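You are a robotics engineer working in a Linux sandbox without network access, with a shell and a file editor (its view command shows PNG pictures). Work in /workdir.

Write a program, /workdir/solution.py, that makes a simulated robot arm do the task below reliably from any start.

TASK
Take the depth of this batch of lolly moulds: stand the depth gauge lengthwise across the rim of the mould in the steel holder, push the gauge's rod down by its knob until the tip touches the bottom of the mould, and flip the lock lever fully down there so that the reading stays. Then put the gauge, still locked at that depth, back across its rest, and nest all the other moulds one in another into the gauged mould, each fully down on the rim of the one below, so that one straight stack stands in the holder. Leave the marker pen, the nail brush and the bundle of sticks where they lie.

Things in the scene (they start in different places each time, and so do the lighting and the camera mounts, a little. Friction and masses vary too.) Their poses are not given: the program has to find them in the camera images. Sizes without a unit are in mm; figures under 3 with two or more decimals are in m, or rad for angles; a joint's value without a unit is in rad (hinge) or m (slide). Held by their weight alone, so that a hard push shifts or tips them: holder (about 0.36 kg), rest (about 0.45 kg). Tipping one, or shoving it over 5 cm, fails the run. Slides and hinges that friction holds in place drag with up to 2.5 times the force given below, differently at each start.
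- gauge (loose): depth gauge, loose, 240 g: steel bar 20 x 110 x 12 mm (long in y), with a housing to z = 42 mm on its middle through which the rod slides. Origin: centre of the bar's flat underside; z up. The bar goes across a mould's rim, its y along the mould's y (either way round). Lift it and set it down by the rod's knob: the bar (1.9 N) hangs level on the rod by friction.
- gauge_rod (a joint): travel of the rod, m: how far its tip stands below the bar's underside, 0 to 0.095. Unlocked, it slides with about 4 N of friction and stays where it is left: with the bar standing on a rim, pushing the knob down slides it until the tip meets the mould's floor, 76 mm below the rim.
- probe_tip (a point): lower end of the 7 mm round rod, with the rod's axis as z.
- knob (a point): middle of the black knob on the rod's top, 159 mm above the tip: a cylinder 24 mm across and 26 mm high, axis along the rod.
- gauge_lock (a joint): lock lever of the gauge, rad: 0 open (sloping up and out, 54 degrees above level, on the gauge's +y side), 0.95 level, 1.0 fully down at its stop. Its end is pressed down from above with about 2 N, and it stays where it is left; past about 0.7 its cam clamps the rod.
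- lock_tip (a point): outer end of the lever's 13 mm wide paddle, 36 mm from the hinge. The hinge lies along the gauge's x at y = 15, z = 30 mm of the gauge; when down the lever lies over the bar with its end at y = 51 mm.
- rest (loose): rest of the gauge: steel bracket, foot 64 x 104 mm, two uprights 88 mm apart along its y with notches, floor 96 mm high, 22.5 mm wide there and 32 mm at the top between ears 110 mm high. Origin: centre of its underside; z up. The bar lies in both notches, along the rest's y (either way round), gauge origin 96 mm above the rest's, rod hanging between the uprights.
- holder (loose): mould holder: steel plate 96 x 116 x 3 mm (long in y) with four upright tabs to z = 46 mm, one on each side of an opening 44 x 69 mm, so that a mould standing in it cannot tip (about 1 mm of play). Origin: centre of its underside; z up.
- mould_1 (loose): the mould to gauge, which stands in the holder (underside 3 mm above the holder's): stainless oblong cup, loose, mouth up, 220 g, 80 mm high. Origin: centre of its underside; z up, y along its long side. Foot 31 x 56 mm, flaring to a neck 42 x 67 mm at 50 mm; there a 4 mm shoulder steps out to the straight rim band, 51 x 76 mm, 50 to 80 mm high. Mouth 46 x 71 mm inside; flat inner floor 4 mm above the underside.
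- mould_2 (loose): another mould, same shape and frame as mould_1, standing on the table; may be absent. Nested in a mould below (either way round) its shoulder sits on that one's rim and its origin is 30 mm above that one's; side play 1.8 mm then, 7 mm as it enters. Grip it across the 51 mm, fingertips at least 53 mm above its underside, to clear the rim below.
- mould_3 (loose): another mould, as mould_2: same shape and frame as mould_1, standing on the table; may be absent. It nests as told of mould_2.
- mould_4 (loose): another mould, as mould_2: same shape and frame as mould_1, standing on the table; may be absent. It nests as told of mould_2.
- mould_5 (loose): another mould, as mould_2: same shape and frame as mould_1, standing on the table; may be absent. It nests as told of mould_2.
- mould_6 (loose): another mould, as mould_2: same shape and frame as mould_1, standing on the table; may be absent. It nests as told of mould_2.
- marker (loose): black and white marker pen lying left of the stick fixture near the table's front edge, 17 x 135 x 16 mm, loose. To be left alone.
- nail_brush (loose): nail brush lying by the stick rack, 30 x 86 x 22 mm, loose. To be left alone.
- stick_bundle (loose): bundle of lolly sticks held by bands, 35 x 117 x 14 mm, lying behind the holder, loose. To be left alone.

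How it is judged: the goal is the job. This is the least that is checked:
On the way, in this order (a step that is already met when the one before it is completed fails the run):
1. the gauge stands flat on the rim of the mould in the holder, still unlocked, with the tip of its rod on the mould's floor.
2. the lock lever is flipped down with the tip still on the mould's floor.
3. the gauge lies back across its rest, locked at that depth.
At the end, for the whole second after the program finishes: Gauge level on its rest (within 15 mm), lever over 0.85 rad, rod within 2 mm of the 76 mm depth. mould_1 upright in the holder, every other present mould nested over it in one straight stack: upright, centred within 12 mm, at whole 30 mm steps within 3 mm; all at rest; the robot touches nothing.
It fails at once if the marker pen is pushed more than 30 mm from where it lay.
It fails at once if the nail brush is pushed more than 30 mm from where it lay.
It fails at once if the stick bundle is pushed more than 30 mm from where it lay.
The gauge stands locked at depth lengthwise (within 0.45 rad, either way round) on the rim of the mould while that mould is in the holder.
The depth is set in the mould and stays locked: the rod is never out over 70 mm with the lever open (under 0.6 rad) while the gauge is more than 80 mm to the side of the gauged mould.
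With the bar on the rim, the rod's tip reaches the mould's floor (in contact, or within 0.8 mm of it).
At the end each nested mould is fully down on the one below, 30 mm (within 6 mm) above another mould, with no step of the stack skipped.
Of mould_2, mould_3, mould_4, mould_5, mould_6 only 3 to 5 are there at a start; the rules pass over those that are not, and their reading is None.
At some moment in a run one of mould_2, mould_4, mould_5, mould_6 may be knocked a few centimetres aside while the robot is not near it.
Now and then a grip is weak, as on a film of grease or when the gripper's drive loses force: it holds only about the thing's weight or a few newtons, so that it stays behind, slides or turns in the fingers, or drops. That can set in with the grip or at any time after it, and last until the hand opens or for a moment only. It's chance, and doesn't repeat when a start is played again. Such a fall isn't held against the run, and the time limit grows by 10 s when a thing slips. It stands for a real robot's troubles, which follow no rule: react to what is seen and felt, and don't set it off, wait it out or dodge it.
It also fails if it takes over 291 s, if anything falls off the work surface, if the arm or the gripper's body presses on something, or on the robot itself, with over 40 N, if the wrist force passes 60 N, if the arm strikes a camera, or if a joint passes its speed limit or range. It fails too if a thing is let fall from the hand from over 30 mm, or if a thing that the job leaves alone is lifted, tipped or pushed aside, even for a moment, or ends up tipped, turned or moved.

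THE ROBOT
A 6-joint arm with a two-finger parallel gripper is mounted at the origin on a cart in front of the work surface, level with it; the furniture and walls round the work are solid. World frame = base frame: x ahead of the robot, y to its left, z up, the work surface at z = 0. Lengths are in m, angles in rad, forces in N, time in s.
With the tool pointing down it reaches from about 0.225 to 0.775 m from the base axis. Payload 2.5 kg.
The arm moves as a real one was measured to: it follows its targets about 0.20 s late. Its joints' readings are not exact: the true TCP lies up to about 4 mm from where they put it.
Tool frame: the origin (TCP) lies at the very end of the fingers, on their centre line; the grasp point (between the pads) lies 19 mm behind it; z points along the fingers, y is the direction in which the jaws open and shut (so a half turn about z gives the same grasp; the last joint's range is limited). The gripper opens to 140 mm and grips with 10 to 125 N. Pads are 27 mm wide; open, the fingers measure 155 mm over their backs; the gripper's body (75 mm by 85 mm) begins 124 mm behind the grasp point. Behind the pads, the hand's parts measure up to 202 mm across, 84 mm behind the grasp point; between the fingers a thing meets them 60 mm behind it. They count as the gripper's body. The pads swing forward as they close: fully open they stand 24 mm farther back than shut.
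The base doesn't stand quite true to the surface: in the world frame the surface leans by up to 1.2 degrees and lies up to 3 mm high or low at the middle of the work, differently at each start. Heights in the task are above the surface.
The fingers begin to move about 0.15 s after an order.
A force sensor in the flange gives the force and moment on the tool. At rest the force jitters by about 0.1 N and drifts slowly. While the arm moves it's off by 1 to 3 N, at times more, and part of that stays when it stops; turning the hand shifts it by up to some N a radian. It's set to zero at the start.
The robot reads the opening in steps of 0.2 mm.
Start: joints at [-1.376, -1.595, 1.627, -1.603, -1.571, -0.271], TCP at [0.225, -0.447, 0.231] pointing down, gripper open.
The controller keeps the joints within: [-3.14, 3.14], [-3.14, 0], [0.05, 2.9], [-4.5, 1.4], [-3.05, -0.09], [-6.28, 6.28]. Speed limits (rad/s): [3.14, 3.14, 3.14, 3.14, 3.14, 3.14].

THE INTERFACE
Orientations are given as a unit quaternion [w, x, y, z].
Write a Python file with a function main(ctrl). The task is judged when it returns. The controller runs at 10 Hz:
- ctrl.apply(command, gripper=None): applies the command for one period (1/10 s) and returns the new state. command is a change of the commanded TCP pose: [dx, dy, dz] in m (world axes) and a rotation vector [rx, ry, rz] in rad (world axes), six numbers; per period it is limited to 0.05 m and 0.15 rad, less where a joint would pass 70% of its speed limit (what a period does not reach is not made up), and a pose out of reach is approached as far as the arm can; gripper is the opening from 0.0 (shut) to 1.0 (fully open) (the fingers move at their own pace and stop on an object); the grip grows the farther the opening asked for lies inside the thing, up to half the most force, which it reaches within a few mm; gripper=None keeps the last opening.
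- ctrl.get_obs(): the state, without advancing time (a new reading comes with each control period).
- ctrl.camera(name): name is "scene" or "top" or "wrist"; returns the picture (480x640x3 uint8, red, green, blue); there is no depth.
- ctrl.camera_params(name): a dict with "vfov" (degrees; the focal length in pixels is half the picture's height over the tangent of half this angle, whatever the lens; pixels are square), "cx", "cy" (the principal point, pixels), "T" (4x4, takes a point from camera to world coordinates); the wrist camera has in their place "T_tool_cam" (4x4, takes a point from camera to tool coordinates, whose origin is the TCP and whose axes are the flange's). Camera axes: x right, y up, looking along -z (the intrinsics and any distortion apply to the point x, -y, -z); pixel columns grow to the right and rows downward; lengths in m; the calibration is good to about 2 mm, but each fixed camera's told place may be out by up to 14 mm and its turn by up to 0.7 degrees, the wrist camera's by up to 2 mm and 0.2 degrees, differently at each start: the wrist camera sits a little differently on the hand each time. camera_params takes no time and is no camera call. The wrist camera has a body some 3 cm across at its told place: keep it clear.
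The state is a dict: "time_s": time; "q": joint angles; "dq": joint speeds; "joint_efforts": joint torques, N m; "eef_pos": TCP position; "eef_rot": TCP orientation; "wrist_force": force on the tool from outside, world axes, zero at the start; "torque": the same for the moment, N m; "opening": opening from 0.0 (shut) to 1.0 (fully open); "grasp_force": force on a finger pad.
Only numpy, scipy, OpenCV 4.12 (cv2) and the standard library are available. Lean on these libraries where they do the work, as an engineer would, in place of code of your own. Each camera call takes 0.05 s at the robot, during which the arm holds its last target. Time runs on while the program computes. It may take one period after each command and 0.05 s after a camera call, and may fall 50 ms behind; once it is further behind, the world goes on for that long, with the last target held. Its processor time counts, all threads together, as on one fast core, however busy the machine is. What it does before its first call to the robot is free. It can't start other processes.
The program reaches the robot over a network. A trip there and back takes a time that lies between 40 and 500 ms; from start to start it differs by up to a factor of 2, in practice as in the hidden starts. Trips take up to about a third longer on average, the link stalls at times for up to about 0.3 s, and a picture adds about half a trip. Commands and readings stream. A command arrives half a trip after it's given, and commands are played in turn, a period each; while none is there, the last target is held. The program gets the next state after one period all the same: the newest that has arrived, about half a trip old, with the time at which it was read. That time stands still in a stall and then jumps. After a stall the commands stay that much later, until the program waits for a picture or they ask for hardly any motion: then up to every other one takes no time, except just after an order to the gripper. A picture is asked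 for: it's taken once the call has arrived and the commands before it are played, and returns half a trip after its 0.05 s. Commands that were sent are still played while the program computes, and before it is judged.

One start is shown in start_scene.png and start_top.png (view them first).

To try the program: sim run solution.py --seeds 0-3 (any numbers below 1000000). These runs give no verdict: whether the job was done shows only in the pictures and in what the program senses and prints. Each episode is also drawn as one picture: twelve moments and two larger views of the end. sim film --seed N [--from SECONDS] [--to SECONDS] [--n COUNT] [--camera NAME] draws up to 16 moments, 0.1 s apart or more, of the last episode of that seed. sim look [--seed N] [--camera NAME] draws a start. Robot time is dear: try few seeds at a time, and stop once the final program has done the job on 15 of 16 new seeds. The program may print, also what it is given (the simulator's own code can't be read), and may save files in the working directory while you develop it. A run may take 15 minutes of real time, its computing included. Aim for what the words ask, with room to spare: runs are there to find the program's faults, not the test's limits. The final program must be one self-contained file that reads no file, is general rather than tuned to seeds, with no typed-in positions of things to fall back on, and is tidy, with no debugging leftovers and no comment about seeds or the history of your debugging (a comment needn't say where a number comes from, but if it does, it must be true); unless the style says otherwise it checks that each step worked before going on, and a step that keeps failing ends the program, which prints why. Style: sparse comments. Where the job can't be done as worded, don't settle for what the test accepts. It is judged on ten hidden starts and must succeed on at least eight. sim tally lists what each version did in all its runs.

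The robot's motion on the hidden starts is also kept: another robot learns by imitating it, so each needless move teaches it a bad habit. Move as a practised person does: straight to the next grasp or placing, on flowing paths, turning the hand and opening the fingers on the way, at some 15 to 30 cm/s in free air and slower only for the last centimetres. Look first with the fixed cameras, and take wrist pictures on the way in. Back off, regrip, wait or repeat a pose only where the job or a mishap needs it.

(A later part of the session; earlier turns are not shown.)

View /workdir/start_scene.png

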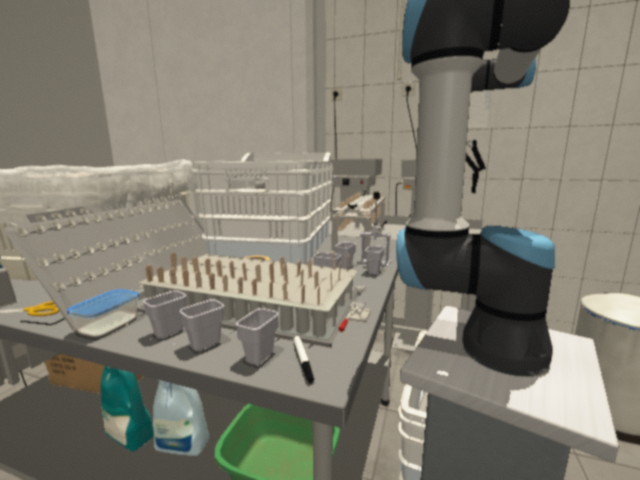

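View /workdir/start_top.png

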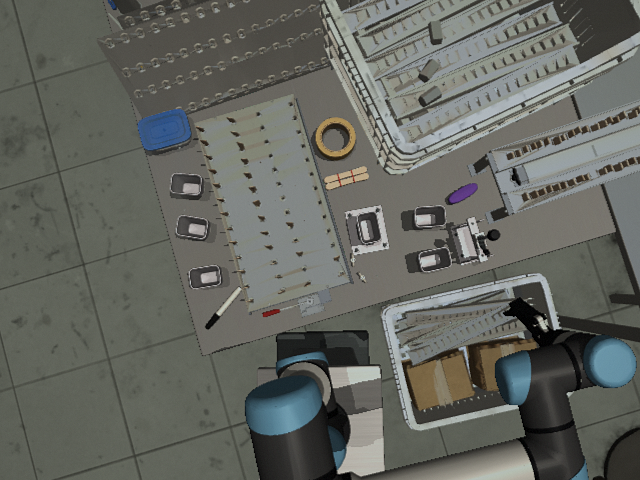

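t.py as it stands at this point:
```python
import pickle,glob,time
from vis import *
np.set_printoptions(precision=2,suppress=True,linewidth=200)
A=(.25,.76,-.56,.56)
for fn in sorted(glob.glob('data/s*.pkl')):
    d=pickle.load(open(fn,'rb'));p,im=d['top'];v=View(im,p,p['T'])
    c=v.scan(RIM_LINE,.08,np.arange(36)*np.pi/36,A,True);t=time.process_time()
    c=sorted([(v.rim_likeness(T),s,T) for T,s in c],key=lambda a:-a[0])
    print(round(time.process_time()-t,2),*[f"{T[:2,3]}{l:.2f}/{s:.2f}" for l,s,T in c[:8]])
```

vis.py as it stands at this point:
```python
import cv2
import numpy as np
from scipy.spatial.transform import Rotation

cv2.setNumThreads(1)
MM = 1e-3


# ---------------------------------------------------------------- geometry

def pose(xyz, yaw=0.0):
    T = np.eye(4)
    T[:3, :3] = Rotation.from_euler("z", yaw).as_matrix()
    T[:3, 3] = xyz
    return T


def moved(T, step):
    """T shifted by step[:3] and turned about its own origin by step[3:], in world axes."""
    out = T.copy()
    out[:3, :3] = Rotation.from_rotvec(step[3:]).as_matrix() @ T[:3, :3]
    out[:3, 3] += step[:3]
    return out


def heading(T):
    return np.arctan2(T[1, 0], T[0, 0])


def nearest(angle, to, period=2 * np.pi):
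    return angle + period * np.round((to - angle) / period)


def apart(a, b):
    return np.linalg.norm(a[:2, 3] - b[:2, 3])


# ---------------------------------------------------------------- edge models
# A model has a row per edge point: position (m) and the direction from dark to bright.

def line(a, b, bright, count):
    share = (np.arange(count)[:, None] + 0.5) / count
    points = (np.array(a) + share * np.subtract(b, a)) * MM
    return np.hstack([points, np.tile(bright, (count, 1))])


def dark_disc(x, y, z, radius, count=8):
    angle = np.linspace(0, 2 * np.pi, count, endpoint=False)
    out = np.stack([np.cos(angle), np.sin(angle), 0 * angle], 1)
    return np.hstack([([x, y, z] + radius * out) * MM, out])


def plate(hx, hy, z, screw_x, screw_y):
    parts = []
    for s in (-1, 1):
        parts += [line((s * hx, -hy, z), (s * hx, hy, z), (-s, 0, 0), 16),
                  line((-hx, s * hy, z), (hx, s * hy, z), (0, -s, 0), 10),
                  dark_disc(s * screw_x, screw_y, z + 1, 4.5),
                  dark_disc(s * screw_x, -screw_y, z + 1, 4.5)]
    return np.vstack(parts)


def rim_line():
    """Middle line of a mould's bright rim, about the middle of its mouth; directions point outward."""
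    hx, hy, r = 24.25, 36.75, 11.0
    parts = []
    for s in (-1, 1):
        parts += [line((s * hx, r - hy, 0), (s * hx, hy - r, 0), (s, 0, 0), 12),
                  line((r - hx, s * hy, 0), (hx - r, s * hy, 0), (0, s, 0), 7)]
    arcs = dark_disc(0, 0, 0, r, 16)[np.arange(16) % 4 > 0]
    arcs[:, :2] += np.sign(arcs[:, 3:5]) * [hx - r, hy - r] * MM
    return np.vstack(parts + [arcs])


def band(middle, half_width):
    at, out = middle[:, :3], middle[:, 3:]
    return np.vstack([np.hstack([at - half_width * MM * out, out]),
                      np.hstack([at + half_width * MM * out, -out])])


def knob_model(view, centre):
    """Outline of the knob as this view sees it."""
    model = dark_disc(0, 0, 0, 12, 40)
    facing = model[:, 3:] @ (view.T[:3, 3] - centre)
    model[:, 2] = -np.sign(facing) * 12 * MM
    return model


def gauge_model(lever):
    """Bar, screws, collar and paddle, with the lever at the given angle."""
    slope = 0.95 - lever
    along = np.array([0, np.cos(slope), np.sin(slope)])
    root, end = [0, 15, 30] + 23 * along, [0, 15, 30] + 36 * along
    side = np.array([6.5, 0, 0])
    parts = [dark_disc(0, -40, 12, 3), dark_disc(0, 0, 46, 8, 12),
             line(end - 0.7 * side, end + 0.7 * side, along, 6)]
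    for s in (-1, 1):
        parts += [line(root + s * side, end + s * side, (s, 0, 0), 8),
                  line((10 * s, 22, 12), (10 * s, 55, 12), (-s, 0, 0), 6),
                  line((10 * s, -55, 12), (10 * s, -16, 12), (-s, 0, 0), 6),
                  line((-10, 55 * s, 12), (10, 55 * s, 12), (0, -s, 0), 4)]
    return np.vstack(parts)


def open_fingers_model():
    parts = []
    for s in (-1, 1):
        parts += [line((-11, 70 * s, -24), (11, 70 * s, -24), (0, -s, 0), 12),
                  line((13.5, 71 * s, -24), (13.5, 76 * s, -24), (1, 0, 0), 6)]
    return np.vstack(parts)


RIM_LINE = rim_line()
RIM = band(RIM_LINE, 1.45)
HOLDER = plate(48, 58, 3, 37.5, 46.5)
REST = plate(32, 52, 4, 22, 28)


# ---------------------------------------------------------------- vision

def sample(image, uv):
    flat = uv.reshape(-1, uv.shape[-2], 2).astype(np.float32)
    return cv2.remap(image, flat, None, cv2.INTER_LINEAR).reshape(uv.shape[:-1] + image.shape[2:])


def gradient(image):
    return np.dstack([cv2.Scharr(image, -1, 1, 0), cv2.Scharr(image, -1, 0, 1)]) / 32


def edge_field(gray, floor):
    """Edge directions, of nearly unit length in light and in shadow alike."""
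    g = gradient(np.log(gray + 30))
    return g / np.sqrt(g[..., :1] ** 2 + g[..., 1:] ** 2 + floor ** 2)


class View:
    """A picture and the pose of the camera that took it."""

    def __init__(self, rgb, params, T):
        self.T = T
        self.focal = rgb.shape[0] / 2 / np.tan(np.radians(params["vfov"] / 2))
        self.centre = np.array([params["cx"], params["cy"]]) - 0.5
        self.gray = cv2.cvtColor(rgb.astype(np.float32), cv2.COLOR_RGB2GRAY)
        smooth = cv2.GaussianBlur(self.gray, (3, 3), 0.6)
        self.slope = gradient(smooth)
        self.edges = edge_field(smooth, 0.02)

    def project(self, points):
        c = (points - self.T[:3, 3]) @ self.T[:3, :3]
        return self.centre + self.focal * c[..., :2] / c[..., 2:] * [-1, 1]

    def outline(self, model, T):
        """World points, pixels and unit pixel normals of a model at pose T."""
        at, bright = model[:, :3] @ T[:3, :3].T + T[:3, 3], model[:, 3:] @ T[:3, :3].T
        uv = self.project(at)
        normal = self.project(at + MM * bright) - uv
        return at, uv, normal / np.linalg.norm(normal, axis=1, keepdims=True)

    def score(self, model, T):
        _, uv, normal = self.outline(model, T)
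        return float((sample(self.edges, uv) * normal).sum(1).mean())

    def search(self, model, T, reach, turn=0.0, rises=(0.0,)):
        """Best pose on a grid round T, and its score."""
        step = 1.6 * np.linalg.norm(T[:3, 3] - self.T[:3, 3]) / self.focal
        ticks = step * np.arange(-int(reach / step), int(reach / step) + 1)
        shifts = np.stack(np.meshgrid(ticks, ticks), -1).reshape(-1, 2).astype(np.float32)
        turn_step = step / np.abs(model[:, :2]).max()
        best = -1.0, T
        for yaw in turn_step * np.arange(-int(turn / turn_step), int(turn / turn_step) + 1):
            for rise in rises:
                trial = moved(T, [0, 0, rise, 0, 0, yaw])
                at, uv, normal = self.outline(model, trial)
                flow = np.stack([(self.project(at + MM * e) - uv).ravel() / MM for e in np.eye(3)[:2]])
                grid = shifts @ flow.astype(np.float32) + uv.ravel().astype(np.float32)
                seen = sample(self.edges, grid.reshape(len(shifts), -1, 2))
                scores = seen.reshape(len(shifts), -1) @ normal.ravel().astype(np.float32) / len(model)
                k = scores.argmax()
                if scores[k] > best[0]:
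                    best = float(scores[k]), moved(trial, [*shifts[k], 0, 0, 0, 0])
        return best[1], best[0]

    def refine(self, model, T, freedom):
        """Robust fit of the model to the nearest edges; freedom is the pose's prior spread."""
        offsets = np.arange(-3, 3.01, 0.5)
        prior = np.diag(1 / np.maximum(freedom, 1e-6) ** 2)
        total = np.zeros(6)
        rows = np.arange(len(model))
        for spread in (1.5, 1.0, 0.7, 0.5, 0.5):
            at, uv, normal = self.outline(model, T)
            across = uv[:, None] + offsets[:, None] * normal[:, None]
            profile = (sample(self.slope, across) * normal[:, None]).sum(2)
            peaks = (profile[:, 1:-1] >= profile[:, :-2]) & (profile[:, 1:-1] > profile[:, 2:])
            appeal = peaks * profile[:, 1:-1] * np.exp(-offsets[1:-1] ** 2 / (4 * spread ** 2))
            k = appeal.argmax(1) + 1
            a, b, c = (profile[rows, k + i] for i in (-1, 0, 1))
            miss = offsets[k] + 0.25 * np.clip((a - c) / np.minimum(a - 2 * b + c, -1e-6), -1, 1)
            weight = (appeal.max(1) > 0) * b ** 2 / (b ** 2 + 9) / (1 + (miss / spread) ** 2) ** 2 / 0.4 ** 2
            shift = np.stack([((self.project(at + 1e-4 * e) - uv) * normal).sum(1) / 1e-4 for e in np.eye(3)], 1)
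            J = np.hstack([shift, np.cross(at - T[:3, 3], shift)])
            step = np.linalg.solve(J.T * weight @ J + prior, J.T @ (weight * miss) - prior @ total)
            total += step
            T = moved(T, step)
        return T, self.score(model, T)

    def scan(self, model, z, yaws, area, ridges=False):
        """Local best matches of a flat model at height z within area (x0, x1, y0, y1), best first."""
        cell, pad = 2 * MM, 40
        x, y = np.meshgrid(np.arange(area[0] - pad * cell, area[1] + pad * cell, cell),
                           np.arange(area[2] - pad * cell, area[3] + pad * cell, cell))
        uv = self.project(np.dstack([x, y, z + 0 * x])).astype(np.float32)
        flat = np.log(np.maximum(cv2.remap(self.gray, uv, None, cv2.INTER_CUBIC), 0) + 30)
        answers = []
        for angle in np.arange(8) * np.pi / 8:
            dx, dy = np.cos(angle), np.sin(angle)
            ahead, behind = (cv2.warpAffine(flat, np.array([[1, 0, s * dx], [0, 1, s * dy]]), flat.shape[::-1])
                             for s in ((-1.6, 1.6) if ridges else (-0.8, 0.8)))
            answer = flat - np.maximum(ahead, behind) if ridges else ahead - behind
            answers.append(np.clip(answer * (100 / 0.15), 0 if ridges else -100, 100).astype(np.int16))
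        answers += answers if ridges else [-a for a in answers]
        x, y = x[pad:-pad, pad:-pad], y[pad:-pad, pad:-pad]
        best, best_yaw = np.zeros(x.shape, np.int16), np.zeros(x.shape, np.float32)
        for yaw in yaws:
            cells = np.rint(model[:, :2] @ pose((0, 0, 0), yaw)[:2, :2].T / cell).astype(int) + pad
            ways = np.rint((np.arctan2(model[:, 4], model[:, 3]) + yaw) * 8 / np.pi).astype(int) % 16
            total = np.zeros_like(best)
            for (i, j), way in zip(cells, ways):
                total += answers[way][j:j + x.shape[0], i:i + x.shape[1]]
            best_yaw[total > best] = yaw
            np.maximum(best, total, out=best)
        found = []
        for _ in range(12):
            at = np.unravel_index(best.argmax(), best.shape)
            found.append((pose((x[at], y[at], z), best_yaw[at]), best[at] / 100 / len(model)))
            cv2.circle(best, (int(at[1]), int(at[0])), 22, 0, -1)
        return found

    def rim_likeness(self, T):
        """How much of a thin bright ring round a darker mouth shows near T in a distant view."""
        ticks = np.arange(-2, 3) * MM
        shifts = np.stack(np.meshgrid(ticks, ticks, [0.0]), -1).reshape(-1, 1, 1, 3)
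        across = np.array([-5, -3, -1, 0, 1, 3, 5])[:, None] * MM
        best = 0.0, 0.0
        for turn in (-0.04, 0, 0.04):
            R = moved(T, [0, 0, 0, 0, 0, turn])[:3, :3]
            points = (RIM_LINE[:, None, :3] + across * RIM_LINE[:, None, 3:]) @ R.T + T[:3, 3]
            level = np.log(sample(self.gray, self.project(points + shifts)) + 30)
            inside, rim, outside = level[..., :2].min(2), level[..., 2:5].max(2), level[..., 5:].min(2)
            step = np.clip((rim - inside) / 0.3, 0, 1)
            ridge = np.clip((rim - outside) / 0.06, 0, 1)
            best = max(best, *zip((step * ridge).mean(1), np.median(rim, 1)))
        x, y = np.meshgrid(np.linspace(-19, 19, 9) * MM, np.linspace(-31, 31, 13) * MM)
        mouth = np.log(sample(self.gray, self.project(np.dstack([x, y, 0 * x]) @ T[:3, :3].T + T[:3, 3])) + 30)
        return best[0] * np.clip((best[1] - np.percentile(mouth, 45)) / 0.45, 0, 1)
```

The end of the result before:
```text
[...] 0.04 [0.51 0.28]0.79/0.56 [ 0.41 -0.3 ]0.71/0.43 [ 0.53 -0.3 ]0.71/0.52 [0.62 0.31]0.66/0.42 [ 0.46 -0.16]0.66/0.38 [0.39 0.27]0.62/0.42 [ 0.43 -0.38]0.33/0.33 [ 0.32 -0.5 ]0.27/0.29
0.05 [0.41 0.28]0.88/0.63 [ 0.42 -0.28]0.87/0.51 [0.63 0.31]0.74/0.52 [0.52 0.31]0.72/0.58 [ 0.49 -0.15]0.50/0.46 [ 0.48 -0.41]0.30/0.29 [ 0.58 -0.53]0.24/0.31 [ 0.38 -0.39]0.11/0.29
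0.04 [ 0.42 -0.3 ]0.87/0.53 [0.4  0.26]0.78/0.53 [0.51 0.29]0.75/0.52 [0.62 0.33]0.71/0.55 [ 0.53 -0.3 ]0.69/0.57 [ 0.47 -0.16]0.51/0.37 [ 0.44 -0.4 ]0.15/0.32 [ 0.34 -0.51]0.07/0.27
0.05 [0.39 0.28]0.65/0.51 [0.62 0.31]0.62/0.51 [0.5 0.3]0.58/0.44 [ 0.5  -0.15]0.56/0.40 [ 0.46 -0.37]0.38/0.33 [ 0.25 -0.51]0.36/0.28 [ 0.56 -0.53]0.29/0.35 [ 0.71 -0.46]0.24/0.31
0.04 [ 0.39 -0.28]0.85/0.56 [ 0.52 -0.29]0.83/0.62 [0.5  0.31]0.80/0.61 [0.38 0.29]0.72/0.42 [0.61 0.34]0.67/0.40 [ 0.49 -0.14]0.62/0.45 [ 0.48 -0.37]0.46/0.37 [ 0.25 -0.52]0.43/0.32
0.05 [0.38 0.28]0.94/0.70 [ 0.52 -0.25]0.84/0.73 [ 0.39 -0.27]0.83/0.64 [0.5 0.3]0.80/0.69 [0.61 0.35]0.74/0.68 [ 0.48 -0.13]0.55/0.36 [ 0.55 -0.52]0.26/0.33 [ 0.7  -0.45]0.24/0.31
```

```bash
cd /workdir; cat > t.py <<'E'
import pickle,glob,time
from vis import *
np.set_printoptions(precision=1,suppress=True,linewidth=200)
p,pics,log=pickle.load(open('data/w0.pkl','rb'))
d=pickle.load(open('data/s0.pkl','rb'));v=View(d['wrist'][1],p,p['T_tool_cam']);m=open_fingers_model()
T,s=v.search(m,np.eye(4),.005);T,s=v.refine(m,T,[.002,.002,.002,0,0,.002]);mount=np.linalg.inv(T)@p['T_tool_cam']
def view(i):
    _,im,o=pics[i];T=np.eye(4);T[:3,:3]=Rotation.from_quat(o['eef_rot'],scalar_first=True).as_matrix();T[:3,3]=o['eef_pos']
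    return View(im,p,T@mount)
r=np.radians
for name,model,T0,ids in [('m1',RIM,pose((.502,-.162,.083),r(80)),(0,1,3,4,5)),('holder',HOLDER,pose((.502,-.162,0),r(80)),(0,1,3,4,5)),('ma',RIM,pose((.41,-.29,.08),r(171)),(0,1,3,4,6)),('mb',RIM,pose((.538,-.282,.08),r(177)),(0,1,5,6)),
   ('l',RIM,pose((.52,.298,.08),r(6)),(7,8)),('l2',RIM,pose((.41,.292,.08),r(5)),(7,8)),('rest',REST,pose((.464,-.394,0),r(75)),(0,1,3,5,6)),('gauge',gauge_model(0),pose((.464,-.394,.096),r(75)),(0,1,3,5,6)),('knob',None,pose((.464,-.39,.255)),(0,5))]:
    for i in ids:
        t=time.process_time();v=view(i);m=knob_model(v,T0[:3,3]) if model is None else model
        T,s=v.search(m,T0,.02,0 if model is None else .12);T,s2=v.refine(m,T,[.005,.005,.01,0,0,0 if model is None else .1])
        print(name,i,T[:3,3]*1e3,round(np.degrees(heading(T)),1),round(s,2),round(s2,2),round(time.process_time()-t,3))
E
python3 t.py
```

```text
m1 0 [ 498.1 -163.6   88.8] 81.6 0.62 0.83 0.021
m1 1 [ 498.1 -163.6   88.6] 81.6 0.63 0.84 0.018
m1 3 [ 499.5 -160.7   89.8] 81.5 0.44 0.51 0.016
m1 4 [ 498.6 -160.7   88.7] 81.3 0.41 0.54 0.029
m1 5 [ 499.4 -164.8   91.5] 81.1 0.64 0.9 0.018
holder 0 [ 500.4 -160.4    0.2] 81.1 0.7 0.72 0.016
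holder 1 [ 500.2 -160.7    0.9] 81.2 0.69 0.72 0.016
holder 3 [ 501.6 -160.4   -0.8] 81.1 0.91 0.92 0.018
holder 4 [ 500.8 -160.3    0.4] 81.2 0.76 0.75 0.02
holder 5 [ 499.8 -159.1    0.6] 81.4 0.7 0.67 0.018
ma 0 [ 407.8 -291.6   87.3] 170.9 0.86 0.95 0.018
ma 1 [ 407.8 -291.6   87.3] 171.0 0.85 0.96 0.012
ma 3 [ 409.4 -288.    85.2] 171.3 0.61 0.66 0.014
ma 4 [ 408.8 -288.4   83. ] 171.4 0.74 0.75 0.021
ma 6 [ 409.4 -291.3   82.8] 171.2 0.38 0.42 0.021
mb 0 [ 533.2 -281.3   87.2] 177.3 0.69 0.75 0.017
mb 1 [ 533.1 -281.3   87.1] 177.3 0.7 0.75 0.017
mb 5 [ 535.6 -282.2   88.8] 177.6 0.62 0.78 0.012
mb 6 [ 535.2 -281.4   85.1] 177.6 0.47 0.54 0.021
l 7 [511.9 295.6  93.8] 6.0 0.58 0.94 0.017
l 8 [512.6 300.   79.4] 8.8 0.42 0.37 0.021
l2 7 [403.2 289.2  92. ] 4.5 0.48 0.8 0.016
l2 8 [402.6 288.5  89.4] 4.5 0.47 0.82 0.025
rest 0 [ 469.9 -397.4   -3.7] 76.0 0.61 0.62 0.018
rest 1 [ 469.8 -397.4   -3.5] 76.0 0.62 0.61 0.015
rest 3 [ 471.3 -398.3   -4.4] 76.3 0.62 0.64 0.016
rest 5 [ 470.2 -396.7   -2.5] 76.6 0.7 0.68 0.02
rest 6 [ 470.2 -397.3   -3.6] 76.5 0.47 0.44 0.019
gauge 0 [ 466.3 -396.6   92.9] 77.0 0.48 0.5 0.02
gauge 1 [ 454.4 -374.9  103. ] 70.2 0.4 0.42 0.021
gauge 3 [ 467.8 -398.4   90.5] 76.7 0.63 0.66 0.013
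gauge 5 [ 466.2 -395.9  110.2] 77.9 0.41 0.51 0.02
gauge 6 [ 466.2 -396.8   92. ] 76.7 0.64 0.57 0.034
knob 0 [ 454.4 -389.1  257.3] -0.0 0.56 0.58 0.011
knob 5 [ 478.1 -401.8  258. ] 0.0 0.59 0.58 0.013
```

```bash
cd /workdir; cat > t2.py <<'E'
exec(open('t.py').read().split('for name,model')[0])
from scipy.optimize import least_squares
def edges(v,m,T):
    at,uv,n=v.outline(m,T);off=np.arange(-2,2.01,.25)
    pr=(sample(v.slope,uv[:,None]+off[:,None]*n[:,None])*n[:,None]).sum(2);k=pr.argmax(1);b=pr.max(1)
    w=np.maximum(pr-.6*b[:,None],0);o=(w*off).sum(1)/(w.sum(1)+1e-9)
    ok=(b>4)&(k>0)&(k<len(off)-1);return uv+o[:,None]*n,n,ok
def rim(hx,hy,rr,hw):
    parts=[]
    for s in (-1,1):
        parts+=[line((s*hx,rr-hy,0),(s*hx,hy-rr,0),(s,0,0),12),line((rr-hx,s*hy,0),(hx-rr,s*hy,0),(0,s,0),7)]
    arcs=dark_disc(0,0,0,rr,16)[np.arange(16)%4>0];arcs[:,:2]+=np.sign(arcs[:,3:5])*[hx-rr,hy-rr]*MM
    return band(np.vstack(parts+[arcs]),hw)
for T0,ids in [(pose((.499,-.162,.086),r(81)),(0,3,4,5)),(pose((.408,-.29,.084),r(171)),(0,3,4,6)),(pose((.535,-.282,.084),r(177)),(0,5,6)),(pose((.403,.289,.088),r(4.5)),(7,8))]:
    D=[]
    for i in ids:
        v=view(i);T,s=v.search(RIM,T0,.006);T,s=v.refine(RIM,T,[.005,.005,.01,0,0,.1]);D.append((v,*edges(v,RIM,T)))
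    def res(x):
        m=rim(*x[4:]);T=pose(x[:3]*MM,x[3])
        return np.concatenate([((v.outline(m,T)[1]-uv)*n).sum(1)[ok] for v,uv,n,ok in D])
    s=least_squares(res,[*T0[:3,3]*1e3,heading(T0),24.25,36.75,11,1.45],loss='soft_l1',f_scale=.3);print(s.x.round(2).tolist(),s.fun.std())
D=[]
for i in (0,5):
    v=view(i);T0=pose((.466,-.396,.22));m=knob_model(v,T0[:3,3]);T,s=v.search(m,T0,.015,0,np.arange(-.02,.03,.01));T,s=v.refine(m,T,[.005,.005,.02,0,0,0]);print(T[:3,3]*1e3,s);D.append((v,m,*edges(v,m,T)))
def res(x):
    return np.concatenate([((v.outline(m*[x[3]/12,x[3]/12,x[4]/12,1,1,1],pose(x[:3]*MM))[1]-uv)*n).sum(1)[ok] for v,m,uv,n,ok in D])
s=least_squares(res,[466,-396,220,12,12],loss='soft_l1',f_scale=.3);print(s.x.round(2).tolist(),s.fun.std())
E
python3 t2.py
```

```text
[499.64, -161.02, 84.3, 1.42, 24.83, 37.31, 12.12, 1.67] 0.543035013748949
[408.38, -290.43, 79.13, 2.99, 24.91, 37.18, 11.9, 1.5] 0.44306774687103295
[535.57, -279.95, 80.93, 3.1, 24.82, 37.33, 12.2, 1.69] 0.39888508689699564
[401.62, 289.5, 86.19, 0.08, 24.62, 37.34, 11.99, 1.47] 0.4503358808738889
[ 472.5 -401.6  198.6] 0.9723170982957047
[ 459.2 -393.8  199.6] 0.8891402827197714
[465.57, -396.82, 229.46, 11.52, 7.74] 0.298575459268111
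```

```bash
cd /workdir; cat > t2.py <<'E'
exec(open('t.py').read().split('for name,model')[0])
V={i:view(i) for i in range(9)};V['top']=View(d['top'][1],d['top'][0],d['top'][0]['T']);V['scene']=View(d['scene'][1],d['scene'][0],d['scene'][0]['T'])
# plane-sweep height map from wrist + top views
x,y=np.meshgrid(np.arange(.3,.8,.002),np.arange(-.6,.45,.002))
sc=cv2.resize(d['scene'][1][140:400,100:420,::-1],None,fx=4,fy=4,interpolation=cv2.INTER_CUBIC)
tp=cv2.resize(d['top'][1][80:340,170:600,::-1],None,fx=4,fy=4,interpolation=cv2.INTER_CUBIC)
for (X,Y) in [(.40,.21),(.375,-.03),(.64,-.2)]:
  for z in np.arange(0,.31,.05):
    u=(V['scene'].project(np.array([X,Y,z]))-[100,140])*4;cv2.circle(sc,tuple(u.astype(int)),3,(0,0,255),-1)
    u=(V['top'].project(np.array([X,Y,z]))-[170,80])*4;cv2.circle(tp,tuple(u.astype(int)),3,(0,0,255),-1)
cv2.imwrite('m.png',np.hstack([sc,tp]))
def tri(obs):
    A=0;b=0
    for k,u,v in obs:
        w=V[k];r=w.T[:3,:3]@[(u-w.centre[0])/w.focal,-(v-w.centre[1])/w.focal,-1];r/=np.linalg.norm(r);P=np.eye(3)-np.outer(r,r);A=A+P;b=b+P@w.T[:3,3]
    return np.linalg.solve(A,b)*1e3
print('stick',tri([(7,1127-640,1043-960),(8,1884-1280,1000-960)]),tri([(7,1092-640,1052-960),(8,1822-1280,1016-960)]),tri([(7,885-640,1017-960),(8,1432-1280,975-960)]))
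print('stick',tri([(3,566,731-480+0),(4,1260-640,704-480)]), 'plate corner',tri([(3,347,568-480),(4,1006-640,538-480)]))
E
python3 t2.py
```

View /workdir/m.png

```text
stick [347.5 161.  143.9] [375.6 167.4 137.5] [551.4 164.5 215.6]
stick [536.7  64.7 159.4] plate corner [367.4 -82.6  68.9]
```

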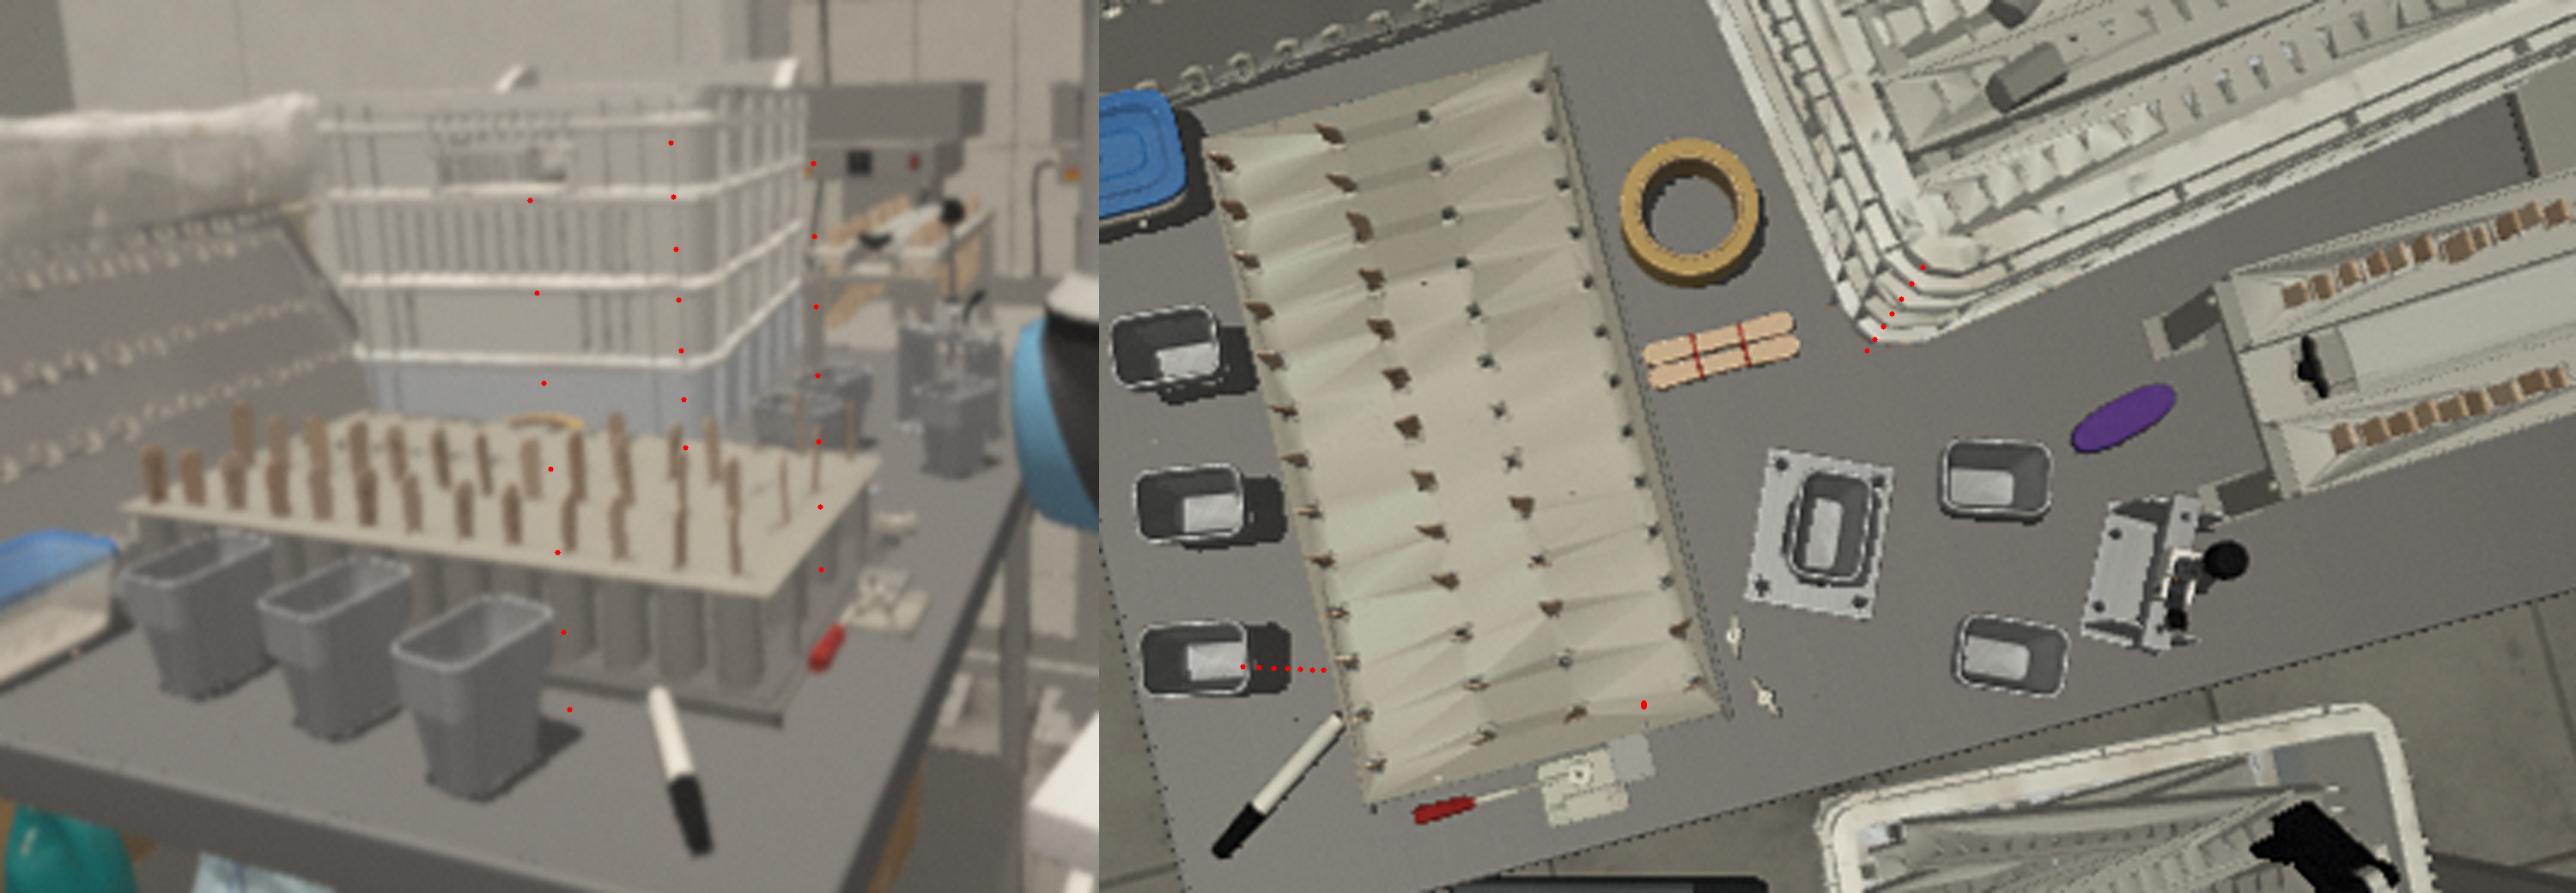

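```bash
cd /workdir; python3 - <<'E'
s=open('vis.py').read()
s=s.replace("24.25, 36.75, 11.0","24.8, 37.3, 12.0").replace("band(RIM_LINE, 1.45)","band(RIM_LINE, 1.55)")
s=s.replace("dark_disc(0, 0, 0, 12, 40)","dark_disc(0, 0, 0, 11.5, 40)").replace("-np.sign(facing) * 12 * MM","-np.sign(facing) * 8 * MM")
open('vis.py','w').write(s)
E
cat > job.py <<'E'


# ---------------------------------------------------------------- motion
# A hand pose is (x, y, z, yaw, pitch); with pitch 0 the fingers point straight down.

PERIOD = 0.1
FAST, NEAR, CREEP = 0.28, 0.10, 0.006
TURN_RADIUS = 0.22


class Failure(Exception):
    pass


def hand_frame(hand):
    T = np.eye(4)
    T[:3, :3] = Rotation.from_euler("ZYX", [hand[3], hand[4], np.pi]).as_matrix()
    T[:3, 3] = hand[:3]
    return T


def hand_at(xy, z, yaw, pitch=0.0):
    return np.array([xy[0], xy[1], z, yaw, pitch])


def raised(hand, dz):
    return hand + [0, 0, dz, 0, 0]


def at_height(hand, z):
    return raised(hand, z - hand[2])


def trajectory(corners, speeds, start_speed, end_speed, accel, blend):
    """One hand pose per period along the polyline, its corners rounded."""
    scale = np.array([1, 1, 1, TURN_RADIUS, TURN_RADIUS])

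    def length(d):
        d = d * scale
        return np.maximum(np.linalg.norm(d[..., :3], axis=-1), np.linalg.norm(d[..., 3:], axis=-1))

    corners = np.array(corners)
    legs = np.diff(corners, axis=0)
    lengths = np.maximum(length(legs), 1e-6)
    share = np.linspace(0, 1, 41)[1:, None]
    points, limits = [corners[:1]], [[start_speed]]
    for i, leg in enumerate(legs):
        last = i == len(legs) - 1
        cut = 0 if last else min(blend, lengths[i] * (0.8 if i == 0 else 0.5), lengths[i + 1] / 2)
        a = corners[i + 1] - leg * cut / lengths[i]
        points.append(points[-1][-1] + share * (a - points[-1][-1]))
        limits.append(np.full(len(share), speeds[i]))
        if not last:
            b = corners[i + 1] + legs[i + 1] * cut / lengths[i + 1]
            points.append((1 - share) ** 2 * a + 2 * share * (1 - share) * corners[i + 1] + share ** 2 * b)
            bend = length(legs[i + 1] / lengths[i + 1] - leg / lengths[i]) + 1e-6
            limits.append(np.full(len(share), min(max(speeds[i:i + 2]), np.sqrt(2 * accel * cut / bend) + 0.01)))
    points, v = np.vstack(points), np.concatenate(limits)
    ds = length(np.diff(points, axis=0))
    v[-1] = end_speed
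    for i in range(len(ds)):
        v[i + 1] = min(v[i + 1], np.sqrt(v[i] ** 2 + 2 * accel * ds[i]))
    for i in reversed(range(len(ds))):
        v[i] = min(v[i], np.sqrt(v[i + 1] ** 2 + 2 * accel * ds[i]))
    times = np.concatenate([[0], np.cumsum(2 * ds / np.maximum(v[:-1] + v[1:], 1e-6))])
    ticks = np.linspace(0, times[-1], int(np.ceil(times[-1] / PERIOD)) + 1)[1:]
    return np.stack([np.interp(ticks, times, p) for p in points.T], 1)


class Arm:
    def __init__(self, ctrl):
        self.ctrl = ctrl
        self.obs = ctrl.get_obs()
        self.commanded = self.tool()
        self.hand = hand_at(self.obs["eef_pos"], self.obs["eef_pos"][2], heading(self.commanded))
        self.speed = 0.0
        self.order = None
        self.lens = ctrl.camera_params("wrist")
        self.mount = self.lens["T_tool_cam"]

    def tool(self):
        T = pose(self.obs["eef_pos"])
        T[:3, :3] = Rotation.from_quat(self.obs["eef_rot"], scalar_first=True).as_matrix()
        return T

    @property
    def gap(self):
        return self.obs["opening"] * 140 * MM

    @property
    def push(self):
        return self.obs["wrist_force"][2]

    @property
    def height(self):
        return self.obs["eef_pos"][2]

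    def set_gap(self, gap):
        self.order = gap / (140 * MM)

    def step(self, hand):
        goal = hand_frame(hand)
        turn = Rotation.from_matrix(goal[:3, :3] @ self.commanded[:3, :3].T).as_rotvec()
        self.obs = self.ctrl.apply(np.r_[goal[:3, 3] - self.commanded[:3, 3], turn], self.order)
        self.speed = np.linalg.norm(hand[:3] - self.hand[:3]) / PERIOD
        self.hand, self.commanded, self.order = hand, goal, None

    def hold(self, periods=1):
        for _ in range(periods):
            self.step(self.hand)

    def go(self, *corners, speeds=FAST, end_speed=0.0, accel=0.6, blend=0.05, stop=None):
        """Move through the corners; False if stop() cut the move short."""
        speeds = np.broadcast_to(speeds, len(corners))
        for hand in trajectory([self.hand, *corners], speeds, self.speed, end_speed, accel, blend):
            self.step(hand)
            if stop and stop():
                return False
        return True

    def arrive(self, within):
        for _ in range(15):
            if np.linalg.norm(self.obs["eef_pos"] - self.hand[:3]) < within:
                return
            self.hold()

    def fingers(self, gap):
        """Open or shut the fingers and wait until they stand."""
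        self.set_gap(gap)
        self.hold(3)
        for _ in range(10):
            before = self.gap
            if abs(before - gap) < MM:
                return
            self.hold()
            if abs(self.gap - before) < 0.5 * MM and self.obs["grasp_force"] > 0:
                return

    def press(self, corners, speeds, force):
        """Move down until the hand is pushed back by this much more force; whether it was."""
        limit = self.push + force
        met = not self.go(*corners, speeds=speeds, end_speed=CREEP, blend=0.0, stop=lambda: self.push > limit)
        if met:
            self.step(at_height(self.hand, self.height))
        self.speed = 0.0
        return met

    def look(self):
        rgb = self.ctrl.camera("wrist")
        self.obs = self.ctrl.get_obs()
        self.speed = 0.0
        return View(rgb, self.lens, self.tool() @ self.mount)

    def overview(self):
        params = self.ctrl.camera_params("top")
        return View(self.ctrl.camera("top"), params, params["T"])

    def calibrate(self):
        """Correct the wrist camera's place from where it sees the wide open fingertips."""
        view, model = View(self.ctrl.camera("wrist"), self.lens, self.mount), open_fingers_model()
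        T, score = view.refine(model, view.search(model, np.eye(4), 5 * MM)[0], [2 * MM, 2 * MM, MM, 0, 0, 0.002])
        if score > 0.8:
            self.mount = np.linalg.inv(T) @ self.mount


# ---------------------------------------------------------------- the job

REACH = (0.29, 0.74, -0.56, 0.56)
HALF_TURN = np.arange(36) * np.pi / 36
UPRIGHT = np.array([5 * MM, 5 * MM, 10 * MM, 0, 0, 0.1])
RIM_Z, DEPTH, PITCH, NOTCH_Z, KNOB_TO_TIP = 80 * MM, 76 * MM, 30 * MM, 96 * MM, 159 * MM
KNOB_GRIP, MOULD_GRIP = 11 * MM, 20 * MM
FIXTURE_TOP = 0.165


def up(T, dz):
    return moved(T, [0, 0, dz, 0, 0, 0])


def say(*a):
    print(*[np.r_[x[:3, 3] * 1e3, np.degrees(heading(x))].round(1) if getattr(x, "shape", 0) == (4, 4) else round(float(x), 4) if isinstance(x, (float, np.floating)) else x for x in a])


class Job:
    def __init__(self, ctrl):
        self.arm = Arm(ctrl)

    def survey(self):
        top = self.arm.overview()
        self.arm.calibrate()
        self.holder, score = top.scan(HOLDER, 3 * MM, HALF_TURN, REACH)[0]
        self.holder = up(self.holder, -3 * MM)
        if score < 0.6:
            raise Failure("the holder is not to be seen")
        found = []
        for knob, round_score in top.scan(dark_disc(0, 0, 0, 12.5, 24), 0.235, [0], REACH)[:3]:
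            gauge, score = top.search(gauge_model(0), up(knob, NOTCH_Z - 0.235), 12 * MM, np.pi)
            found.append((round_score + score, gauge, knob))
        _, self.gauge, self.knob = max(found, key=lambda f: f[0])
        self.moulds = self.loose_moulds(top)
        say("survey", self.holder, self.gauge, self.knob, *self.moulds)

    def loose_moulds(self, top):
        return [T for T, _ in top.scan(RIM_LINE, RIM_Z, HALF_TURN, REACH, ridges=True)
                if apart(T, self.holder) > 0.06 and apart(T, self.gauge) > 0.055 and top.rim_likeness(T) > 0.46]

    def find_knob(self, view, guess, reach, rises=(0.0,)):
        model = knob_model(view, guess[:3, 3])
        knob, _ = view.search(model, guess, reach, rises=rises)
        return view.refine(knob_model(view, knob[:3, 3]), knob, [5 * MM, 5 * MM, 10 * MM, 0, 0, 0])

    def gauge_depth(self):
        arm = self.arm
        yaw = nearest(heading(self.gauge) + np.pi / 2, arm.hand[3])
        over = hand_at(self.knob[:2, 3], 0.285, yaw)
        arm.set_gap(55 * MM)
        arm.go(at_height(over + 0.3 * (arm.hand - over) * [1, 1, 0, 0.5, 0], 0.3), over, blend=0.1)
        arm.arrive(3 * MM)
        view = arm.look()
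        holder, s1 = view.refine(HOLDER, view.search(HOLDER, self.holder, 0.03, 0.06)[0], UPRIGHT)
        shift = np.r_[holder[:2, 3] - self.holder[:2, 3], 0, 0, 0, 0]
        self.holder = holder
        self.moulds = [moved(T, shift) for T in self.moulds]
        rim, s2 = view.refine(RIM, view.search(RIM, up(holder, 83 * MM), 4 * MM)[0], UPRIGHT * [1, 1, .2, 1, 1, 1])
        rest, s3 = view.refine(REST, view.search(REST, up(moved(self.gauge, shift), -NOTCH_Z), 0.015, 0.2)[0], UPRIGHT)
        knob, s4 = self.find_knob(view, up(rest, 0.235), 8 * MM, np.arange(-20, 21, 10) * MM)
        say("hover", holder, s1, rim, s2, rest, s3, knob, s4)
        along = rest[:2, 1]
        notch = rest[:2, 3] + (knob[:2, 3] - rest[:2, 3]) * 0.4
        spot = notch + along * (along @ (knob[:2, 3] - notch))
        yaw = nearest(heading(rest) + np.pi / 2, yaw, np.pi)
        grip = hand_at(spot, knob[2, 3] - KNOB_GRIP, yaw)
        arm.go(raised(grip, 0.03), grip, speeds=[FAST, NEAR])
        arm.arrive(8 * MM)
        arm.fingers(14 * MM)
        arm.look()
        say("gripped", arm.gap, arm.obs["grasp_force"])
        # carry
        hang = grip[2] - rest[2, 3] - NOTCH_Z
        tip = KNOB_TO_TIP - KNOB_GRIP
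        self.nest_yaw = nearest(heading(rim) + np.pi / 2, yaw, np.pi)
        down = hand_at(rim[:2, 3], rim[2, 3] - DEPTH + tip, self.nest_yaw)
        carry = rim[2, 3] + tip + 0.04
        arm.go(at_height(grip, carry), at_height(down, carry), at_height(down, rim[2, 3] + hang + 0.008), speeds=[0.15, FAST, NEAR], end_speed=0.04, blend=0.025)
        arm.go(raised(down, 0.012), speeds=0.05, end_speed=0.02)
        met = arm.press([raised(down, -0.008)], CREEP, 8)
        say("floor", met, arm.height, down[2], arm.push)
        arm.hold(3)
        arm.fingers(45 * MM)
        view = arm.look()
        knob, s = self.find_knob(view, up(rim, 83 * MM), 8 * MM)
        gauge, s2 = view.search(gauge_model(0), pose(rim[:3, 3], self.nest_yaw - np.pi / 2), 5 * MM, 0.15)
        say("set", knob, s, gauge, s2)
        out = np.array([np.cos(self.nest_yaw), np.sin(self.nest_yaw)])

        def on_lever(angle, dz=0):
            slope = 0.95 - angle
            return hand_at(rim[:2, 3] + out * (15 + 36 * np.cos(slope)) * MM, rim[2, 3] + (32 + 36 * np.sin(slope)) * MM + dz, self.nest_yaw)
        side = on_lever(0.05, 0.013)
        arm.go(side, speeds=NEAR)
        arm.fingers(0)
        arm.go(on_lever(0.05), *[on_lever(a) for a in (0.3, 0.55, 0.8)], speeds=0.03, end_speed=0.01)
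        met = arm.press([on_lever(1.0), on_lever(1.0, -0.006)], CREEP, 8)
        say("lever", met, arm.height, on_lever(1.0)[2], arm.push)
        arm.hold(3)
        arm.go(at_height(on_lever(0.95), down[2]), speeds=NEAR)
        arm.fingers(45 * MM)
        view = arm.look()
        arm.go(down, speeds=NEAR)
        arm.arrive(3 * MM)
        arm.fingers(14 * MM)
        arm.look()
        back = hand_at(notch, rest[2, 3] + NOTCH_Z + tip - DEPTH, yaw)
        arm.go(at_height(down, carry), at_height(back, carry), raised(back, 0.03), speeds=[0.15, FAST, NEAR], blend=0.025)
        arm.arrive(3 * MM)
        arm.look()
        arm.go(raised(back, 0.006), speeds=0.04, end_speed=0.01)
        met = arm.press([raised(back, -0.006)], CREEP, 4)
        say("rest", met, arm.height, back[2], arm.push)
        arm.hold(3)
        arm.fingers(50 * MM)
        arm.look()
        self.top = rim

    def nest(self, guess):
        arm = self.arm
        turn = np.arctan2(guess[1, 3], guess[0, 3]) - np.arctan2(self.top[1, 3], self.top[0, 3])
        yaw = nearest(heading(guess) + np.pi / 2, self.nest_yaw + max(turn, 0.5), np.pi)
        far = apart(guess, self.top) > 0.25
        clear = max(arm.hand[2] + 0.045, FIXTURE_TOP + 0.03 if far else 0)
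        over = hand_at(guess[:2, 3], 0.14, yaw)
        arm.set_gap(74 * MM)
        arm.go(at_height(arm.hand, clear), at_height(over, clear), over, blend=0.03)
        arm.arrive(5 * MM)
        view = arm.look()
        rim, s = view.search(RIM, guess, 0.015, 0.1, (-0.007, 0, 0.007))
        if s < 0.4:
            say("wide", s)
            rim, s = view.search(RIM, guess, 0.05, 0.6)
        rim, s = view.refine(RIM, rim, UPRIGHT)
        say("mould", guess, rim, s)
        grip = hand_at(rim[:2, 3], rim[2, 3] - MOULD_GRIP - 2 * MM, nearest(heading(rim) + np.pi / 2, yaw, np.pi))
        arm.go(raised(grip, 0.035), grip, speeds=[FAST, NEAR])
        arm.arrive(8 * MM)
        arm.fingers(41 * MM)
        view = arm.look()
        r2, s = view.refine(RIM, view.search(RIM, rim, 0.005, 0.05)[0], UPRIGHT)
        say("gripped", arm.gap, arm.obs["grasp_force"], r2, s)
        held = np.linalg.inv(arm.tool()) @ r2
        entry = hand_at(self.top[:2, 3], self.top[2, 3] + 0.058 + 0.012, self.nest_yaw)
        clear = max(entry[2] + 0.02, FIXTURE_TOP + 0.085 if far else 0)
        arm.go(at_height(grip, clear), at_height(entry, clear), entry, blend=0.03)
        arm.arrive(5 * MM)
        view = arm.look()
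        r3, s = view.refine(RIM, view.search(RIM, arm.tool() @ held, 0.004, 0.03, (-0.008, -0.004, 0))[0], UPRIGHT + [0, 0, 0, 0.03, 0.03, 0])
        h2 = np.linalg.inv(arm.tool()) @ r3
        say("held", held, h2, s, h2[:2, 2].round(3))
        yaw = nearest(heading(self.top) - heading(r3) + arm.hand[3], arm.hand[3], np.pi)
        seat = hand_at(self.top[:2, 3], self.top[2, 3] + PITCH, yaw)
        seat[:3] -= hand_frame(seat)[:3, :3] @ h2[:3, 3]
        arm.go(at_height(seat, entry[2] - 0.01), raised(seat, 0.004), speeds=NEAR, end_speed=0.01)
        met = arm.press([raised(seat, -0.005)], CREEP, 4)
        say("seat", met, arm.height, seat[2], arm.push)
        arm.hold(3)
        arm.fingers(74 * MM)
        view = arm.look()
        top, s = view.refine(RIM, view.search(RIM, up(self.top, PITCH), 0.005, 0.05)[0], UPRIGHT)
        say("top", top, s, top[2, 3] - self.top[2, 3])
        self.top = top

    def run(self):
        self.survey()
        self.gauge_depth()
        for T in sorted(self.moulds, key=lambda T: apart(T, self.top)):
            self.nest(T)
        self.arm.go(raised(self.arm.hand, 0.06))
        self.arm.arrive(5 * MM)


def main(ctrl):
    try:
        Job(ctrl).run()
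    except Failure as why:
        print("Stopped:", why)
E
cat > wrap.py <<'E'

import pickle as _pk, traceback as _tb
_main = main
class _Log:
    def __init__(s, c): s.c=c; s.log=[]; s.pics=[]; s.g=None
    def apply(s, cmd, gripper=None):
        o=s.c.apply(cmd, gripper)
        if gripper is not None: s.g=gripper
        s.log.append((np.array(cmd), s.g, o)); return o
    def get_obs(s): return s.c.get_obs()
    def camera_params(s, n): return s.c.camera_params(n)
    def camera(s, n):
        im=s.c.camera(n); s.pics.append((n, im, s.c.get_obs(), len(s.log))); return im
def main(ctrl):
    np.set_printoptions(suppress=True, linewidth=200)
    L=_Log(ctrl); p={n: ctrl.camera_params(n) for n in ("top","wrist","scene")}
    key=f"{p['top']['T'][0,3]:.4f}_{p['top']['T'][1,3]:.4f}"
    print("key", key)
    try: _main(L)
    except Exception: print(_tb.format_exc())
    _pk.dump((p, L.pics, L.log), open(f"data/r_{key}.pkl","wb"))
E
cat > mk.sh <<'E'
cat vis.py job.py > solution.py; cat solution.py wrap.py > dev.py
E
sh mk.sh; time sim run dev.py --seeds 0
```

```text
seed 0: ran (81.48 s, 0.63 s of it while the program computed)
  peaks (forces smoothed over 0.04 s; joint_speed as a share of its limit): {'wrist_N': 27.16, 'joint_speed': 0.48}
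  printed:
    key 0.3880_-0.0300
    survey [ 502. -160.    0.   80.] [ 466.  -396.    96.    74.9] [ 466. -396.  235.    0.] [ 410. -290.   80.  170.] [ 538. -282.   80.  175.] [634. 316.  80.  10.] [520. 296.  80.   5.] [408. 292.  80.   5.]
    hover [ 501.2 -160.2   -0.5   81.1] 0.7135 [ 500.  -161.2   83.2   81.4] 0.8506 [ 470.2 -397.4   -3.    75.9] 0.6082 [ 465.5 -396.8  230.3   75.9] 0.8077
    gripped 0.0201 60.93
    floor True 0.1577 0.1552 22.5756
    set [ 496.9 -160.3  172.4   81.4] 0.6127 [ 500.  -161.2   83.2   82.8] 0.4887
    lever True 0.118 0.1134 20.0516
    rest True 0.1658 0.165 6.2337
    mould [ 537.2 -282.2   80.   175. ] [ 535.4 -280.5   80.8  177.5] 0.5684
    gripped 0.0484 63.1277 [ 535.4 -280.6   81.3  178. ] 0.4527
    held [ -0.1   0.2 -21.9  89.4] [ -0.6  -0.1 -20.   89.4] 0.3455 [0.009 0.009]
    seat True 0.0934 0.0933 13.8967
    top [ 500.  -161.3  114.1   80.7] 0.5121 0.0309
    mould [ 409.2 -290.2   80.   170. ] [ 407.6 -291.2   81.8  171.4] 0.6641
    gripped 0.0484 62.4875 [ 407.6 -290.8   80.8  171.6] 0.4936
    held [ -0.6   0.3 -20.5  89.9] [ -1.   -0.1 -19.5  90.9] 0.2944 [-0.001  0.009]
    seat True 0.1251 0.1246 9.9982
    top [ 499.6 -161.3  145.3   81.1] 0.464 0.0312
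    mould [519.2 295.8  80.    5. ] [511.9 295.7  87.6   6.2] 0.6778
    gripped 0.0484 63.2584 [511.9 295.4  88.1   6.8] 0.4547
    held [  0.4   0.3 -21.9 -90.7] [ -0.2  -0.  -20.5 -89.9] 0.461 [0.013 0.013]
    seat True 0.1546 0.1548 3.9878
    top [ 497.  -161.2  175.1   81. ] 0.4036 0.0299
    mould [407.2 291.8  80.    5. ] [401.3 289.5  87.9   4.3] 0.6623
    gripped 0.0484 62.0817 [401.6 289.4  86.6   3.8] 0.5499
    held [  0.1  -0.1 -20.1 -89.6] [ -0.1  -0.6 -19.8 -88. ] 0.3234 [0.009 0.017]
    seat True 0.1847 0.1854 11.6926
    top [ 497.1 -160.9  205.6   82.6] 0.442 0.0305
    mould [633.2 315.8  80.   10. ] [624.5 315.8  88.4  10.3] 0.682
    gripped 0.0484 64.1997 [624.6 315.8  88.3  10.4] 0.4959
    held [  0.1   0.1 -21.4 -90.1] [  0.1  -0.2 -21.1 -88.9] 0.264 [ 0.013 -0.002]
    seat True 0.2139 0.2145 9.853
    top [ 497.3 -161.1  235.1   83. ] 0.4142 0.0295
seed 0 drawn, picture: /workdir/pics/film_14_0.png
1 run

real	3m25.453s
user	0m0.043s
sys	0m0.018s
```

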